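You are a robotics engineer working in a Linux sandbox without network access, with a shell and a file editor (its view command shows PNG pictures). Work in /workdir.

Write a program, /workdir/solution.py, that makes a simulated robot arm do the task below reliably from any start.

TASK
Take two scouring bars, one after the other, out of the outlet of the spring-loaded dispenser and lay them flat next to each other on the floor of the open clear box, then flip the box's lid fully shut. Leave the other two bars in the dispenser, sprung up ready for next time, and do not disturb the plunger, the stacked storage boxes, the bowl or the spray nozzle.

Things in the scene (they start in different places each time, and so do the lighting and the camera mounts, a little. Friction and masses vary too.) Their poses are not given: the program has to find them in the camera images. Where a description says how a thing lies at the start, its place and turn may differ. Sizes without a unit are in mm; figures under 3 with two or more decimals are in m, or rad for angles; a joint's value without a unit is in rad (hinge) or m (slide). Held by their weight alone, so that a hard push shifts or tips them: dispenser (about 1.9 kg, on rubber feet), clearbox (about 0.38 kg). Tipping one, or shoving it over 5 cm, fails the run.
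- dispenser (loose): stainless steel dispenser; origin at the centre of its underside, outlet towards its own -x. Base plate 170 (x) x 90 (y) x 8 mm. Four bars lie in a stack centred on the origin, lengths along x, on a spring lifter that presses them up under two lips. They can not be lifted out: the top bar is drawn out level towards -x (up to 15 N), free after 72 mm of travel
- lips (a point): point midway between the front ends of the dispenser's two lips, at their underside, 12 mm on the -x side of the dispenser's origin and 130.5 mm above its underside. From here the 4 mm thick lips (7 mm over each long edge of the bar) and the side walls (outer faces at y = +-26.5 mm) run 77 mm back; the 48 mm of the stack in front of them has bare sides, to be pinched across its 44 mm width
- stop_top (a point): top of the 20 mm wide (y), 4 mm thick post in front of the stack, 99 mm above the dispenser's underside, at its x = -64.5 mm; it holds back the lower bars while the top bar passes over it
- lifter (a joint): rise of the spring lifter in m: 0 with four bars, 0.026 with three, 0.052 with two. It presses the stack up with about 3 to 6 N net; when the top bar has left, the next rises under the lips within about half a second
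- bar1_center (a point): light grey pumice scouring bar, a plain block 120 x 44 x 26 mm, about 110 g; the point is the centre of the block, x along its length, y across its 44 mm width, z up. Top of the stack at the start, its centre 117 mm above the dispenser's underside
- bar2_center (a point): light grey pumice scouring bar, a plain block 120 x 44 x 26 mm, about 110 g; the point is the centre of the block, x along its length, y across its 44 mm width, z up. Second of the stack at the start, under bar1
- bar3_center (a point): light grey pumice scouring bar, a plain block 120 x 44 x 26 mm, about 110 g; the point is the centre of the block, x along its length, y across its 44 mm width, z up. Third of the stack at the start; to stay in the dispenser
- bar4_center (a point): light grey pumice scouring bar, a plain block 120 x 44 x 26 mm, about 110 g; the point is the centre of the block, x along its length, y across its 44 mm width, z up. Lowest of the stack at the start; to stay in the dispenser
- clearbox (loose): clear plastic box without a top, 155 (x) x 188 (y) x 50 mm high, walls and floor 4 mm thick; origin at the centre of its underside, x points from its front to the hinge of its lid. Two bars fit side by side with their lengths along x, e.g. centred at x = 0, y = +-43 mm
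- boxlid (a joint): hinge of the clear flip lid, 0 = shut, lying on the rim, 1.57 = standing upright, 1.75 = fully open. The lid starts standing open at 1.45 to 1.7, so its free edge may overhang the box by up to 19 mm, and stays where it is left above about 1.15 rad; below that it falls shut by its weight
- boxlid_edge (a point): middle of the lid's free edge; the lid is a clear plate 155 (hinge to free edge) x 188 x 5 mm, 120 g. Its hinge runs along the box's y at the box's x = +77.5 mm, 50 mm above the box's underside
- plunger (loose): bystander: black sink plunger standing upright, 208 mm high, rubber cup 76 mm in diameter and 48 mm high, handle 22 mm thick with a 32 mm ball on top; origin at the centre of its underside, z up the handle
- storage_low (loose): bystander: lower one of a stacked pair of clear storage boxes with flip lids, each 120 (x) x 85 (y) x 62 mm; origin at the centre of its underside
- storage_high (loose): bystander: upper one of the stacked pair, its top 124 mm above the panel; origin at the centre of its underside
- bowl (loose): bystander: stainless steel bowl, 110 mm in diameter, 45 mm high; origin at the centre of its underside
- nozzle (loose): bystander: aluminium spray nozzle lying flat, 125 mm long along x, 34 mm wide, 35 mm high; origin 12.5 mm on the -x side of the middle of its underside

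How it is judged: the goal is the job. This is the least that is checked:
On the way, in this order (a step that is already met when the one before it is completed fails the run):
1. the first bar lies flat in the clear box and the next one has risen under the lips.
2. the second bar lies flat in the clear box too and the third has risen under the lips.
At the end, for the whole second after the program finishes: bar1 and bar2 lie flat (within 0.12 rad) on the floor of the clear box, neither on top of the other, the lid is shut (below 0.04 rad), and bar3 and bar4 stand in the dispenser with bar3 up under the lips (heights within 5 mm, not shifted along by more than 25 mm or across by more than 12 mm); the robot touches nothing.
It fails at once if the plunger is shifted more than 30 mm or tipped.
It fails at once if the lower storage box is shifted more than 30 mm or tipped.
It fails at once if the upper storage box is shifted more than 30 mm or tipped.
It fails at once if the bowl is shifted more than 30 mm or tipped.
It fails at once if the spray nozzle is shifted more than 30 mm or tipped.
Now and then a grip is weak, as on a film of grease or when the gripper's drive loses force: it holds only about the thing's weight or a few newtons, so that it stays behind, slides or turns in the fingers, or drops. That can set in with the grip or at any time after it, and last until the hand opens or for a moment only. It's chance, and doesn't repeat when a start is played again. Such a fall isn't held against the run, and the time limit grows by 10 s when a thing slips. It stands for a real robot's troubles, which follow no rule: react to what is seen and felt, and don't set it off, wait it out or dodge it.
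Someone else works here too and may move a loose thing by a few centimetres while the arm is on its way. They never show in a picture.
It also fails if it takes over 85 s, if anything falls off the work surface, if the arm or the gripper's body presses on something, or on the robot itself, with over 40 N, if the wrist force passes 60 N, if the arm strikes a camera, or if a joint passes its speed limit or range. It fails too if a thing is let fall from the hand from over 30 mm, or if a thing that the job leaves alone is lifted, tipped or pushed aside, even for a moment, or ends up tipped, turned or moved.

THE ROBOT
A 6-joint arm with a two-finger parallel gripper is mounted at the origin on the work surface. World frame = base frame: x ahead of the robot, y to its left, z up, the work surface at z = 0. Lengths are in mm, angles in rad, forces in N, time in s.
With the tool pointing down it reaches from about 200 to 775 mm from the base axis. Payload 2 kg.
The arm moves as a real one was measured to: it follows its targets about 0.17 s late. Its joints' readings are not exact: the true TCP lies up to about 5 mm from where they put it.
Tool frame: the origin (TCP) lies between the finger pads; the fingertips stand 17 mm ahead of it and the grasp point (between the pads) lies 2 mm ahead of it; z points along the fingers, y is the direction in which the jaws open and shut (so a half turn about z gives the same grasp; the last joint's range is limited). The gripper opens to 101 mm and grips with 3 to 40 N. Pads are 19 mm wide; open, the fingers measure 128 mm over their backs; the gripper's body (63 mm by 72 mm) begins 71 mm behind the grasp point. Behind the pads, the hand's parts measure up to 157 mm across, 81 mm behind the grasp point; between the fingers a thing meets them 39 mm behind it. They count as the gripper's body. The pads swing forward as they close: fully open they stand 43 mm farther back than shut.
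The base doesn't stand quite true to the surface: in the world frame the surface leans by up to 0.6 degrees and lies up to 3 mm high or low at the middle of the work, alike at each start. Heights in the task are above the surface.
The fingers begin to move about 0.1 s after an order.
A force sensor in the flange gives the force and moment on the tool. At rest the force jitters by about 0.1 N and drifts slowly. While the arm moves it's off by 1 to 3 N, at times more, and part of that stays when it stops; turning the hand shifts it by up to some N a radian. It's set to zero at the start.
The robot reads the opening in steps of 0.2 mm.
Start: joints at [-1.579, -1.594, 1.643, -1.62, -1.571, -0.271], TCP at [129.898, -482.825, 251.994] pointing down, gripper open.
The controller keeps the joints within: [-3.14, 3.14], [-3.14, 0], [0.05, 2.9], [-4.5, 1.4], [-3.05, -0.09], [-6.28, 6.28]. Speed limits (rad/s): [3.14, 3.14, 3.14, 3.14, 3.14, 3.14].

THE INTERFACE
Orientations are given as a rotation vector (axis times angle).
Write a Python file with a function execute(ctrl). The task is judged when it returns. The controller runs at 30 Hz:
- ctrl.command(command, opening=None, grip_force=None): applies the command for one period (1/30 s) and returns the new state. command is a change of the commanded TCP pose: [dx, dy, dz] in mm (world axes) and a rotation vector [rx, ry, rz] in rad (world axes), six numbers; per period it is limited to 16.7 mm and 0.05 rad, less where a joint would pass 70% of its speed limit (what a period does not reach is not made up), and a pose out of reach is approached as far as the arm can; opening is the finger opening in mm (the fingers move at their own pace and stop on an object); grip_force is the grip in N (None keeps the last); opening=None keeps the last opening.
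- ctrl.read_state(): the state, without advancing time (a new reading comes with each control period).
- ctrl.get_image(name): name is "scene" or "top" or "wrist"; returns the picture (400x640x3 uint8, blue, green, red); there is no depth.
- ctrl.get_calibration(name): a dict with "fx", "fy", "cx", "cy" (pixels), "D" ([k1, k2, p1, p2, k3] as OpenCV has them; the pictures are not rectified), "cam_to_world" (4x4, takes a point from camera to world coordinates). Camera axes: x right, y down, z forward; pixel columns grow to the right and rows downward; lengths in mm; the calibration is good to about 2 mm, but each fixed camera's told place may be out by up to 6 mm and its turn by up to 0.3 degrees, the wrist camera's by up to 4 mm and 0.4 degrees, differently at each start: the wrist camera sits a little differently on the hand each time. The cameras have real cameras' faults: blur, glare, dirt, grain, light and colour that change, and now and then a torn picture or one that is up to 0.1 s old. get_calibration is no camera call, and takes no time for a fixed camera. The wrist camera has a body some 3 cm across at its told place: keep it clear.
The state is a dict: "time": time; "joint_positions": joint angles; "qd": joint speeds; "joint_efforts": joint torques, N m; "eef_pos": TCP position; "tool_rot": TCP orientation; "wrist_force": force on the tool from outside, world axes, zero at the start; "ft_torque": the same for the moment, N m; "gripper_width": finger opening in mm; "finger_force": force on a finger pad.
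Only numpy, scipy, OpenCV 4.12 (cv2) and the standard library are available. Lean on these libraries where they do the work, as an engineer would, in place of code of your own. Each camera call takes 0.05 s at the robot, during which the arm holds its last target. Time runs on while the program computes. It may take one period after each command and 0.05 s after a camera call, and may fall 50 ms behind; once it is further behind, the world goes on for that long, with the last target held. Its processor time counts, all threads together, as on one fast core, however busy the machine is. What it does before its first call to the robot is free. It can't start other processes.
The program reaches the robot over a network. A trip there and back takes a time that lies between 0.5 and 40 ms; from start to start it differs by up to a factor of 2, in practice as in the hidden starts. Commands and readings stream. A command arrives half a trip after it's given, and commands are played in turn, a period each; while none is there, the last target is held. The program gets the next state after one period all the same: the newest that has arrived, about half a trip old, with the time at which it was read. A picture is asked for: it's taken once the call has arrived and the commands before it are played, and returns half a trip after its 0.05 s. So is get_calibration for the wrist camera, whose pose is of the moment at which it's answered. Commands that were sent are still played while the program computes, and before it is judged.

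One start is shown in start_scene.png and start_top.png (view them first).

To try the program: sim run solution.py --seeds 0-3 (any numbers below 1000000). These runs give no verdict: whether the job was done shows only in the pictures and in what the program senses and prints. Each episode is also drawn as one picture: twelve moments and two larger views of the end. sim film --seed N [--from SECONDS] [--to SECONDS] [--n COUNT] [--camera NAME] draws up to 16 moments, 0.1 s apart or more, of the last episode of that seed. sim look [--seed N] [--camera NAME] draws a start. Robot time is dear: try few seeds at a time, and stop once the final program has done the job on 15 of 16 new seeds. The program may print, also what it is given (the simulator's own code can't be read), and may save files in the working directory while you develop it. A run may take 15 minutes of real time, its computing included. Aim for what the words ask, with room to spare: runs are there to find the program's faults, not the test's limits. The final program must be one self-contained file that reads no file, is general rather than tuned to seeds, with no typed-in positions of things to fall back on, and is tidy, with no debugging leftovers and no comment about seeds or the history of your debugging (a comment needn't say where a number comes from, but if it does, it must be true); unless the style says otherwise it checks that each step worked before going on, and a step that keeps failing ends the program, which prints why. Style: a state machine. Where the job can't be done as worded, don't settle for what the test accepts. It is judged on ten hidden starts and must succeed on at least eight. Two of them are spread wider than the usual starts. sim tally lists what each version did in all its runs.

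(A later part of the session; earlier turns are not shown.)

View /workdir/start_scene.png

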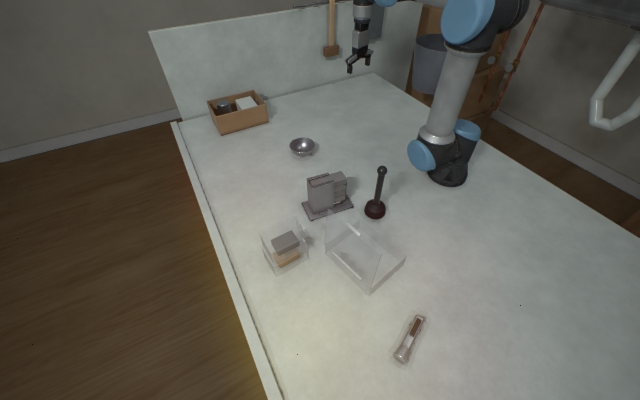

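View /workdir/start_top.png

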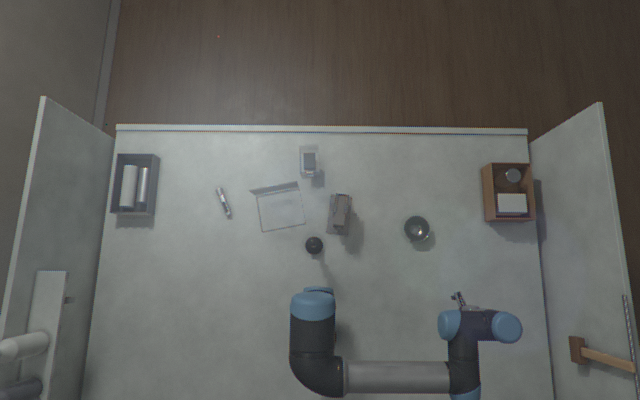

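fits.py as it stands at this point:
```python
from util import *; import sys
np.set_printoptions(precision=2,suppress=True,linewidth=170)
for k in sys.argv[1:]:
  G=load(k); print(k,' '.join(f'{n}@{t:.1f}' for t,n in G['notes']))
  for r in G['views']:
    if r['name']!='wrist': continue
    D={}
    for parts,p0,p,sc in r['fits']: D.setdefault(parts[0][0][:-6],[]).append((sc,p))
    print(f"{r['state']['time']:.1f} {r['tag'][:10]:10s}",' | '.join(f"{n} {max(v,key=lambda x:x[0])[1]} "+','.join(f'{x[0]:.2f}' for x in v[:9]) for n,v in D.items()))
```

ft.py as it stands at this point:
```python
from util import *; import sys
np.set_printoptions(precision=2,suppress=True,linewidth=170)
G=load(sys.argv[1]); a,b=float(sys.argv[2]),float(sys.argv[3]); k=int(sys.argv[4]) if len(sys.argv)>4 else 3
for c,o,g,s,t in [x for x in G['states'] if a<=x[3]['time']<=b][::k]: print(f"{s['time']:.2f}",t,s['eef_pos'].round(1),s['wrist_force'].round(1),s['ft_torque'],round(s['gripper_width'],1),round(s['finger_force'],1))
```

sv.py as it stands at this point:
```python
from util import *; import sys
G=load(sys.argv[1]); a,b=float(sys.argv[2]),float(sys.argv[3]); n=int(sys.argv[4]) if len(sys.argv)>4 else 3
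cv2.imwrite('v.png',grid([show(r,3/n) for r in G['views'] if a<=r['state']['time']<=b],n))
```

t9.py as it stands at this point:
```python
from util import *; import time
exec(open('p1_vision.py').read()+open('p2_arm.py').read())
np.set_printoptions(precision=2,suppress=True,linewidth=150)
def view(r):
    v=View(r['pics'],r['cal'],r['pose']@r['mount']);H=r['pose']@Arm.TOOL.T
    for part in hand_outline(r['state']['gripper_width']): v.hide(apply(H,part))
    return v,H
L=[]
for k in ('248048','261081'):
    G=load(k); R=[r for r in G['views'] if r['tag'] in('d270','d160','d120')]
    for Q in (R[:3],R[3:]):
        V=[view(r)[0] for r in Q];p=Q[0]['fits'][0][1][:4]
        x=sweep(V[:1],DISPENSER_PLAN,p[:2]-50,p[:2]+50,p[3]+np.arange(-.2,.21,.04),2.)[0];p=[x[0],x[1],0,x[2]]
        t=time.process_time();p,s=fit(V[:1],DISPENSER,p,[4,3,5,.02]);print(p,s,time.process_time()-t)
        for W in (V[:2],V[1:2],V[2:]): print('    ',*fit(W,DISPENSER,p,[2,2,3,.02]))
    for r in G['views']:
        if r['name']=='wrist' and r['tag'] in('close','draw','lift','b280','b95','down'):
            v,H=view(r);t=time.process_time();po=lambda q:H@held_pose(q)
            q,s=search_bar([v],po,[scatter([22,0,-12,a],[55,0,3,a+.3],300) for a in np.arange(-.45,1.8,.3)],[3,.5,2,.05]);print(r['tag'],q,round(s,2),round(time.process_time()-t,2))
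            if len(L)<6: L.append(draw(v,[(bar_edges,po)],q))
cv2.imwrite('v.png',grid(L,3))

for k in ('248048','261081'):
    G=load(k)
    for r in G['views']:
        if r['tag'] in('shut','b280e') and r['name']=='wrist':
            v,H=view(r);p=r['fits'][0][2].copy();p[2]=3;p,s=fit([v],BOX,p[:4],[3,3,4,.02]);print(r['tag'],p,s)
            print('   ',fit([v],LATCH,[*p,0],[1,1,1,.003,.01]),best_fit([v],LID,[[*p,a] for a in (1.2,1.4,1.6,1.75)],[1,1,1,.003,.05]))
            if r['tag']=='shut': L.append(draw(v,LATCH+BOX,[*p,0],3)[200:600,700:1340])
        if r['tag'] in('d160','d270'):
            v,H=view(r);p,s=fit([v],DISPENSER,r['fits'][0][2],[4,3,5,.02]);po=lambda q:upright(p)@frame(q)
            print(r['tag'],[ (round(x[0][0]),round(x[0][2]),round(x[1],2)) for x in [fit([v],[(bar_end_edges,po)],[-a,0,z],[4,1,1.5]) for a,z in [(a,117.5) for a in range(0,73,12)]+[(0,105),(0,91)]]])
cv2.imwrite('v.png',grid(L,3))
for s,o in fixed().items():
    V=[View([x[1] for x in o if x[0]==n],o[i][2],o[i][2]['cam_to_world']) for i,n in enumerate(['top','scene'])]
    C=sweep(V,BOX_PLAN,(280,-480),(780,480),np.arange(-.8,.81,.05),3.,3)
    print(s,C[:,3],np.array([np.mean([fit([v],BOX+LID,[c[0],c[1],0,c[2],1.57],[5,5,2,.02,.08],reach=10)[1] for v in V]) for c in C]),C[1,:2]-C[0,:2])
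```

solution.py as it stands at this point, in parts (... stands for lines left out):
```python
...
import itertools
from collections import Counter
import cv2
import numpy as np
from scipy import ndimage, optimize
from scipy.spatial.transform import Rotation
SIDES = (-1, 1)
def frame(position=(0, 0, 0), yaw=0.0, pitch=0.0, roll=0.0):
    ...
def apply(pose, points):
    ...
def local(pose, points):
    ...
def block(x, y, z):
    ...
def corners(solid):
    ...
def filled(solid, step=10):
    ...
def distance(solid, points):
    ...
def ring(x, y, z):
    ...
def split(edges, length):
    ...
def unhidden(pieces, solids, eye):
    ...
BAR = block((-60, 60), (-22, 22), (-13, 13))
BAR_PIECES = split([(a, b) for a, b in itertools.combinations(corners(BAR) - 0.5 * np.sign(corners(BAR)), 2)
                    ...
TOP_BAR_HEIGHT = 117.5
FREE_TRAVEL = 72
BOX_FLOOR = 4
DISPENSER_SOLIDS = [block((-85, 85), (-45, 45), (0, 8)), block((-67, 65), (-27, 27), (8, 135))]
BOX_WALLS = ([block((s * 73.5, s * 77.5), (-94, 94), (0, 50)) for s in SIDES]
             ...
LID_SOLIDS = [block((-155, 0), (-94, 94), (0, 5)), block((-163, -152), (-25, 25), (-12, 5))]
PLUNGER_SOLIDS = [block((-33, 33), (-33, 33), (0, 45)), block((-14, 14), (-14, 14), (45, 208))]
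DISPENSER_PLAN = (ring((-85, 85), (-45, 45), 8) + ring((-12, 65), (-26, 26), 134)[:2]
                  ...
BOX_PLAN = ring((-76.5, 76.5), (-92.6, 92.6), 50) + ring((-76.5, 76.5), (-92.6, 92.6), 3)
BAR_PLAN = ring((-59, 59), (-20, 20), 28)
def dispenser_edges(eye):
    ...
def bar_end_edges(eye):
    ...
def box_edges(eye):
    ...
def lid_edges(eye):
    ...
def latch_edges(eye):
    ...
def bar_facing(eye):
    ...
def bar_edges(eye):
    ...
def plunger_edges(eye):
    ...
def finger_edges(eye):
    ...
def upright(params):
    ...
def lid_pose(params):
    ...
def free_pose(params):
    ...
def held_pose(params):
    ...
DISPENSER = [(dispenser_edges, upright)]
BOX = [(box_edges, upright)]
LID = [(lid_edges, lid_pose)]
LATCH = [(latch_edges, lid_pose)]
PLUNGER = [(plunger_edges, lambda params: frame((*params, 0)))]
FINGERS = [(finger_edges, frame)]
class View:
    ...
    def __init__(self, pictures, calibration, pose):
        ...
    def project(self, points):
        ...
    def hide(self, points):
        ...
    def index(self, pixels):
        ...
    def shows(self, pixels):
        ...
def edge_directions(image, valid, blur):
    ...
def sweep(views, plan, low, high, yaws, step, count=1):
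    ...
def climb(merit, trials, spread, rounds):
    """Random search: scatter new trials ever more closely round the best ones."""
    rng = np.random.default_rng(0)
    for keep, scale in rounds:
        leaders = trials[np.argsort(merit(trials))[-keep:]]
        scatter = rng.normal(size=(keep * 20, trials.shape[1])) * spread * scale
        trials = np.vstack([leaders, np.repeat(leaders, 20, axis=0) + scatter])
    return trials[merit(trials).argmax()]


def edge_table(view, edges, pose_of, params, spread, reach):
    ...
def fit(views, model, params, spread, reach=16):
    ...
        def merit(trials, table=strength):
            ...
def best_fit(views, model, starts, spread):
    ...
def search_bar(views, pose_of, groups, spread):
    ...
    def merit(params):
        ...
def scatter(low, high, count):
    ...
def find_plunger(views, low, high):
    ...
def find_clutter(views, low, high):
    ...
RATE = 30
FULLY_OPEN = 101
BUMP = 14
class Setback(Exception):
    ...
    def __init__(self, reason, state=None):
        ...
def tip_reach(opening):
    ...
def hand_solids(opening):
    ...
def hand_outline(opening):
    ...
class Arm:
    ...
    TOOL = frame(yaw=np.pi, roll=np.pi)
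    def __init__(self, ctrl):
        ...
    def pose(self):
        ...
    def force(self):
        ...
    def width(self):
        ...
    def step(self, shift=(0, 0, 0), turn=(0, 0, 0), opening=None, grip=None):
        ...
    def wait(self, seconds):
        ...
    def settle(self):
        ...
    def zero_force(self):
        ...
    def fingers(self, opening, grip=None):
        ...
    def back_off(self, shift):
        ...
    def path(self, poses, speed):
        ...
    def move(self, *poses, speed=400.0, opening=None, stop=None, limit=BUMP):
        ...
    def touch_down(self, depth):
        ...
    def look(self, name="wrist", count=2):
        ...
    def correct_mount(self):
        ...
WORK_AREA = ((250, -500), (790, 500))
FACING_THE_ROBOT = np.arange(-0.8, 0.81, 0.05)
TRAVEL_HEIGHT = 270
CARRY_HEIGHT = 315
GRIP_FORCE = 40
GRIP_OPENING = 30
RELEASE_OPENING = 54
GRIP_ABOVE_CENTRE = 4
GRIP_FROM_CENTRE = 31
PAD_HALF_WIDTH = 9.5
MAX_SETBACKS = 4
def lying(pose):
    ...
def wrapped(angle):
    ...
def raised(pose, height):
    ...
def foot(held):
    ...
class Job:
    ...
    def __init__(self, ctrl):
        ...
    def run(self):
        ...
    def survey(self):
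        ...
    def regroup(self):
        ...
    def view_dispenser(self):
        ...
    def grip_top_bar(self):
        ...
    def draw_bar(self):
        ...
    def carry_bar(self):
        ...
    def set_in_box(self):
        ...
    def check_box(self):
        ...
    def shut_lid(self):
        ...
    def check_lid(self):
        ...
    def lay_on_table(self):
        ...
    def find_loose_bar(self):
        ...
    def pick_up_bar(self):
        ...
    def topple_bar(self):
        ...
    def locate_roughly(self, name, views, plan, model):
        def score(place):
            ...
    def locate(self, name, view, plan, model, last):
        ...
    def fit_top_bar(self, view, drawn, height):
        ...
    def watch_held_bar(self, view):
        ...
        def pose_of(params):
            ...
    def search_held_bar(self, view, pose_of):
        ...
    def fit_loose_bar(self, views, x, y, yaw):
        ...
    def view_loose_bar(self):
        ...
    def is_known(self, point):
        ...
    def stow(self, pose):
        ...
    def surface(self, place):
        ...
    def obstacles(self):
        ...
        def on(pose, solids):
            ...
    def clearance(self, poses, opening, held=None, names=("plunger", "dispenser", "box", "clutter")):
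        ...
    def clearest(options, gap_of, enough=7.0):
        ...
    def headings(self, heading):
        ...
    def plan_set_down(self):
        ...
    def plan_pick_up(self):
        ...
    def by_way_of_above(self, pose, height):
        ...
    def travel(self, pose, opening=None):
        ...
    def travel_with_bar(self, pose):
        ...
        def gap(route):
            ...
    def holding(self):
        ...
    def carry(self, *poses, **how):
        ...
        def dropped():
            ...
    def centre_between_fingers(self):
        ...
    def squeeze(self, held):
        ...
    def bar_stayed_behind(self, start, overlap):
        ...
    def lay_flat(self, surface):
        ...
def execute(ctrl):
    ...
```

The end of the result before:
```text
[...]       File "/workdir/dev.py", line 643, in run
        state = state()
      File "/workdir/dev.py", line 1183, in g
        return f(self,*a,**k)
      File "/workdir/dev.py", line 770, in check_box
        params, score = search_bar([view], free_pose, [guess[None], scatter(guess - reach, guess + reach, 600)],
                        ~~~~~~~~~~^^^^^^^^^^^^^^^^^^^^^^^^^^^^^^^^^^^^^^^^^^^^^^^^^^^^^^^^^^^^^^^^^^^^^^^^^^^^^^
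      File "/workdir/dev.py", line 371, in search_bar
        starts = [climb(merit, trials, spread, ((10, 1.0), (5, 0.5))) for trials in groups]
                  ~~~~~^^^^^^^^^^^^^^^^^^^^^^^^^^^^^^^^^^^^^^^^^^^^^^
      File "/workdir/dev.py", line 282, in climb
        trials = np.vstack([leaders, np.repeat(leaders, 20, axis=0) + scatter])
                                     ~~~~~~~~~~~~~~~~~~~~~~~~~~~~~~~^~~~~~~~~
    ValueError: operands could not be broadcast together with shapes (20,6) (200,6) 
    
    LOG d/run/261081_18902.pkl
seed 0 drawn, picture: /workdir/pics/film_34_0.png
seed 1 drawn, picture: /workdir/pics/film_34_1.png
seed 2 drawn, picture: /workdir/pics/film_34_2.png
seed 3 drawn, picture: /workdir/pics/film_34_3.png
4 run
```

```bash
cd /workdir; python3 - <<'E'
s=open('p1_vision.py').read()
s=s.replace('''        scatter = rng.normal(size=(keep * 20, trials.shape[1])) * spread * scale
        trials = np.vstack([leaders, np.repeat(leaders, 20, axis=0) + scatter])''','''        trials = np.vstack([leaders, rng.normal(np.repeat(leaders, 20, axis=0), spread * scale)])''')
open('p1_vision.py','w').write(s)
E
wc -l solution.py; python3 fits.py 254033 236600 248048 261081; python3 ft.py 236600 6.8 9 2; python3 sv.py 236600 3 30 4
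```

View /workdir/v.png

```text
1152 solution.py
254033 survey@0.0 view_dispenser@0.0 grip_top_bar@4.1 draw_bar@8.1 carry_bar@11.5 set_in_box@13.7 check_box@20.1
4.1 view_dispe dispenser [466.54 125.37  -1.13  -0.29] 0.31,0.31,0.11 | bar_end [ -0.59  -0.87 116.78] 0.29,0.18
5.5 grip_top_b dispenser [466.99 124.99  -6.76  -0.28] 0.32,0.32,0.13 | bar_end [ -0.43  -0.46 117.93] 0.34
13.7 carry_bar  bar_end [31.92  0.05 -2.96 -0.04] 0.43 | box [ 585.51 -259.38    3.18    0.14] 0.55,0.59,0.30
15.4 set_in_box bar_end [31.95  0.06 -3.07 -0.04] 0.45 | box [ 581.78 -259.86    3.44    0.14] 0.29,0.30,0.12
22.5 check_box  box [ 585.2  -259.28    3.31    0.14] 0.50,0.50,0.27
236600 survey@0.0 view_dispenser@0.0 grip_top_bar@3.4 draw_bar@7.3 regroup@8.5 view_dispenser@10.4 grip_top_bar@11.6 draw_bar@15.6 carry_bar@19.0 set_in_box@20.9 check_box@26.4
3.4 view_dispe dispenser [ 573.37 -136.79    8.74    0.28] 0.16,0.25,0.14 | bar_end [  1.66  -0.23 117.43] 0.13,0.13
4.9 grip_top_b dispenser [ 574.81 -133.09    2.93    0.27] 0.35,0.35,0.15 | bar_end [ -1.52   1.98 119.3 ] 0.19
11.6 view_dispe dispenser [ 573.78 -136.99    8.06    0.29] 0.25,0.26,0.11 | bar_end [  2.46  -0.03 117.57] 0.19,0.08
13.2 grip_top_b dispenser [ 574.73 -132.95    3.21    0.26] 0.36,0.36,0.15 | bar_end [ -1.39   1.45 118.92] 0.27
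20.9 carry_bar  bar_end [31.9  -0.38 -5.65  0.05] 0.38 | box [442.09 132.58   6.46  -0.05] 0.60,0.60,0.26
22.7 set_in_box bar_end [31.28 -0.37 -6.38 -0.06] 0.36 | box [440.46 131.29   4.72  -0.06] 0.41,0.41,0.21
28.9 check_box  box [441.77 132.53   5.64  -0.06] 0.46,0.46,0.24
248048 survey@0.0 view_dispenser@0.0 grip_top_bar@4.1 draw_bar@8.0 carry_bar@11.4 set_in_box@13.6 check_box@19.1
4.1 view_dispe dispenser [600.71 234.54   0.82  -0.26] 0.35,0.35,0.19 | bar_end [  0.19  -0.59 116.78] 0.33,0.20
5.6 grip_top_b dispenser [596.69 232.88   4.38  -0.26] 0.26,0.27,0.15 | bar_end [  0.54  -0.13 116.74] 0.20
13.6 carry_bar  bar_end [33.11 -0.16 -5.09  0.02] 0.43 | box [ 481.21 -275.59    2.37   -0.27] 0.60,0.62,0.25
15.2 set_in_box bar_end [33.13 -0.15 -5.03  0.02] 0.42 | box [ 493.25 -283.88    3.38   -0.27] 0.21,0.35,0.23
21.5 check_box  box [ 497.47 -284.77    3.1    -0.27] 0.56,0.56,0.30
261081 survey@0.0 view_dispenser@0.0 grip_top_bar@3.2 draw_bar@7.1 carry_bar@10.5 set_in_box@12.9 check_box@19.1
3.2 view_dispe dispenser [ 509.1  -295.19   -3.31    0.04] 0.36,0.36,0.08 | bar_end [ -0.22  -0.35 116.86] 0.25,0.18
4.7 grip_top_b dispenser [ 508.25 -295.55   -7.8     0.05] 0.33,0.33,0.17 | bar_end [  1.24   0.22 117.82] 0.27
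12.9 carry_bar  bar_end [30.55 -0.1  -1.88  0.03] 0.40 | box [532.65 268.36   6.52  -0.21] 0.54,0.56,0.28
14.6 set_in_box bar_end [30.4  -0.13 -2.46 -0.05] 0.42 | box [519.07 288.56   5.5   -0.21] 0.12,0.41,0.25
21.4 check_box  box [519.69 289.81   7.18  -0.21] 0.51,0.51,0.33
6.80 grip_top_bar [ 544.9 -141.2  124.4] [-4.3  1.  -0.2] [ 0.02  0.03 -0.03] 52.6 0.0
6.87 grip_top_bar [ 544.9 -141.2  124.4] [-4.3  0.8  0.2] [ 0.02  0.03 -0.02] 44.1 0.1
6.93 grip_top_bar [ 544.9 -141.2  124.6] [-5.5  1.5  2.5] [ 0.27  0.38 -0.  ] 43.6 12.2
7.00 grip_top_bar [ 544.9 -141.2  124.6] [-6.2  1.6  4.7] [0.34 0.66 0.01] 42.7 48.1
7.07 grip_top_bar [ 544.9 -141.2  124.7] [-5.7  1.7  4.5] [0.35 0.56 0.02] 42.7 48.1
7.13 grip_top_bar [ 544.9 -141.2  124.5] [-4.   0.9  0.4] [ 0.06 -0.07  0.01] 44.0 5.2
7.20 grip_top_bar [ 544.9 -141.2  124.4] [-4.3  0.7  0.6] [ 0.1 -0.  -0. ] 44.0 2.7
7.27 grip_top_bar [ 544.9 -141.2  124.4] [-4.   0.9  0.7] [0.1  0.01 0.  ] 44.0 2.6
7.33 draw_bar [ 544.9 -141.2  124.4] [-4.   1.   0.3] [ 0.1  -0.03 -0.  ] 44.0 2.6
7.40 draw_bar [ 544.5 -141.4  124.4] [-3.5  0.6  0.3] [ 0.01 -0.09  0.01] 44.0 2.6
7.47 draw_bar [ 543.3 -141.7  124.4] [-3.4  0.4  0.7] [-0.02 -0.11  0.01] 44.0 2.6
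7.53 draw_bar [ 540.9 -142.3  124.4] [-3.6  0.7 -0.3] [ 0.03 -0.09 -0.  ] 44.0 2.6
7.60 draw_bar [ 537.5 -143.3  124.4] [-3.3  0.9  0. ] [-0.   -0.08 -0.  ] 44.0 2.5
7.67 draw_bar [ 533.4 -144.4  124.4] [-3.3 -0.1  0.1] [-0.03 -0.07 -0.  ] 44.0 2.5
7.73 draw_bar [ 529.1 -145.6  124.5] [-3.5  0.5  0.7] [-0.04 -0.08 -0.01] 44.0 2.5
7.80 draw_bar [ 524.6 -146.9  124.5] [-3.8  0.3  1. ] [-0.08 -0.07 -0.  ] 44.0 2.4
7.87 draw_bar [ 520.  -148.1  124.5] [-3.6  0.4  0.1] [-0.11 -0.07 -0.01] 44.0 2.2
7.93 draw_bar [ 515.4 -149.4  124.5] [-3.3  0.   0.4] [-0.13 -0.1  -0.01] 44.0 2.5
8.00 draw_bar [ 510.8 -150.7  124.5] [-3.5  0.5  0.6] [-0.16 -0.09 -0.01] 44.0 2.5
8.07 draw_bar [ 506.1 -151.9  124.5] [-4.2  1.7  0.1] [ 0.01  0.   -0.01] 40.0 0.0
8.13 draw_bar [ 501.5 -153.1  124.5] [-3.6  1.1 -0. ] [ 0.03  0.03 -0.02] 30.3 0.0
8.20 draw_bar [ 499.7 -153.5  124.5] [-4.2  1.2 -0.2] [ 0.01  0.14 -0.02] 30.0 0.0
8.27 draw_bar [ 501.3 -153.2  124.6] [-4.3  0.8 -0.2] [ 0.03  0.02 -0.01] 33.0 0.0
8.33 draw_bar [ 502.5 -152.9  124.5] [-4.1  0.6  0.3] [ 0.03  0.01 -0.02] 41.3 0.0
8.40 draw_bar [ 503.2 -152.7  124.5] [-4.1  0.7  0.5] [ 0.03  0.03 -0.01] 49.8 0.0
8.47 draw_bar [ 503.5 -152.6  124.5] [-4.4  0.6  0.3] [ 0.02  0.04 -0.01] 58.2 0.0
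8.53 draw_bar [ 503.7 -152.5  124.5] [-4.5  0.6  0.4] [ 0.02  0.02 -0.03] 63.9 0.0
8.60 regroup [ 503.7 -152.5  124.5] [-4.6  0.9 -0.1] [ 0.02  0.04 -0.01] 64.1 0.0
8.67 regroup [ 503.6 -152.4  125.3] [-4.8  0.9 -0.8] [ 0.02  0.03 -0.01] 64.1 0.0
8.73 regroup [ 503.6 -152.4  129. ] [-3.8  0.7 -1.4] [ 0.03  0.01 -0.  ] 64.1 0.0
8.80 regroup [ 503.7 -152.4  135.7] [-4.3  0.6 -1. ] [ 0.02  0.02 -0.02] 64.1 0.0
8.87 regroup [ 503.8 -152.5  144. ] [-4.7  0.4 -0.3] [ 0.02  0.02 -0.01] 64.1 0.0
8.93 regroup [ 503.9 -152.6  153.1] [-4.7  0.8 -1.2] [ 0.02  0.02 -0.03] 64.1 0.0
9.00 regroup [ 503.9 -152.6  162.6] [-4.2  0.4 -0.5] [ 0.03  0.02 -0.02] 64.1 0.0
```

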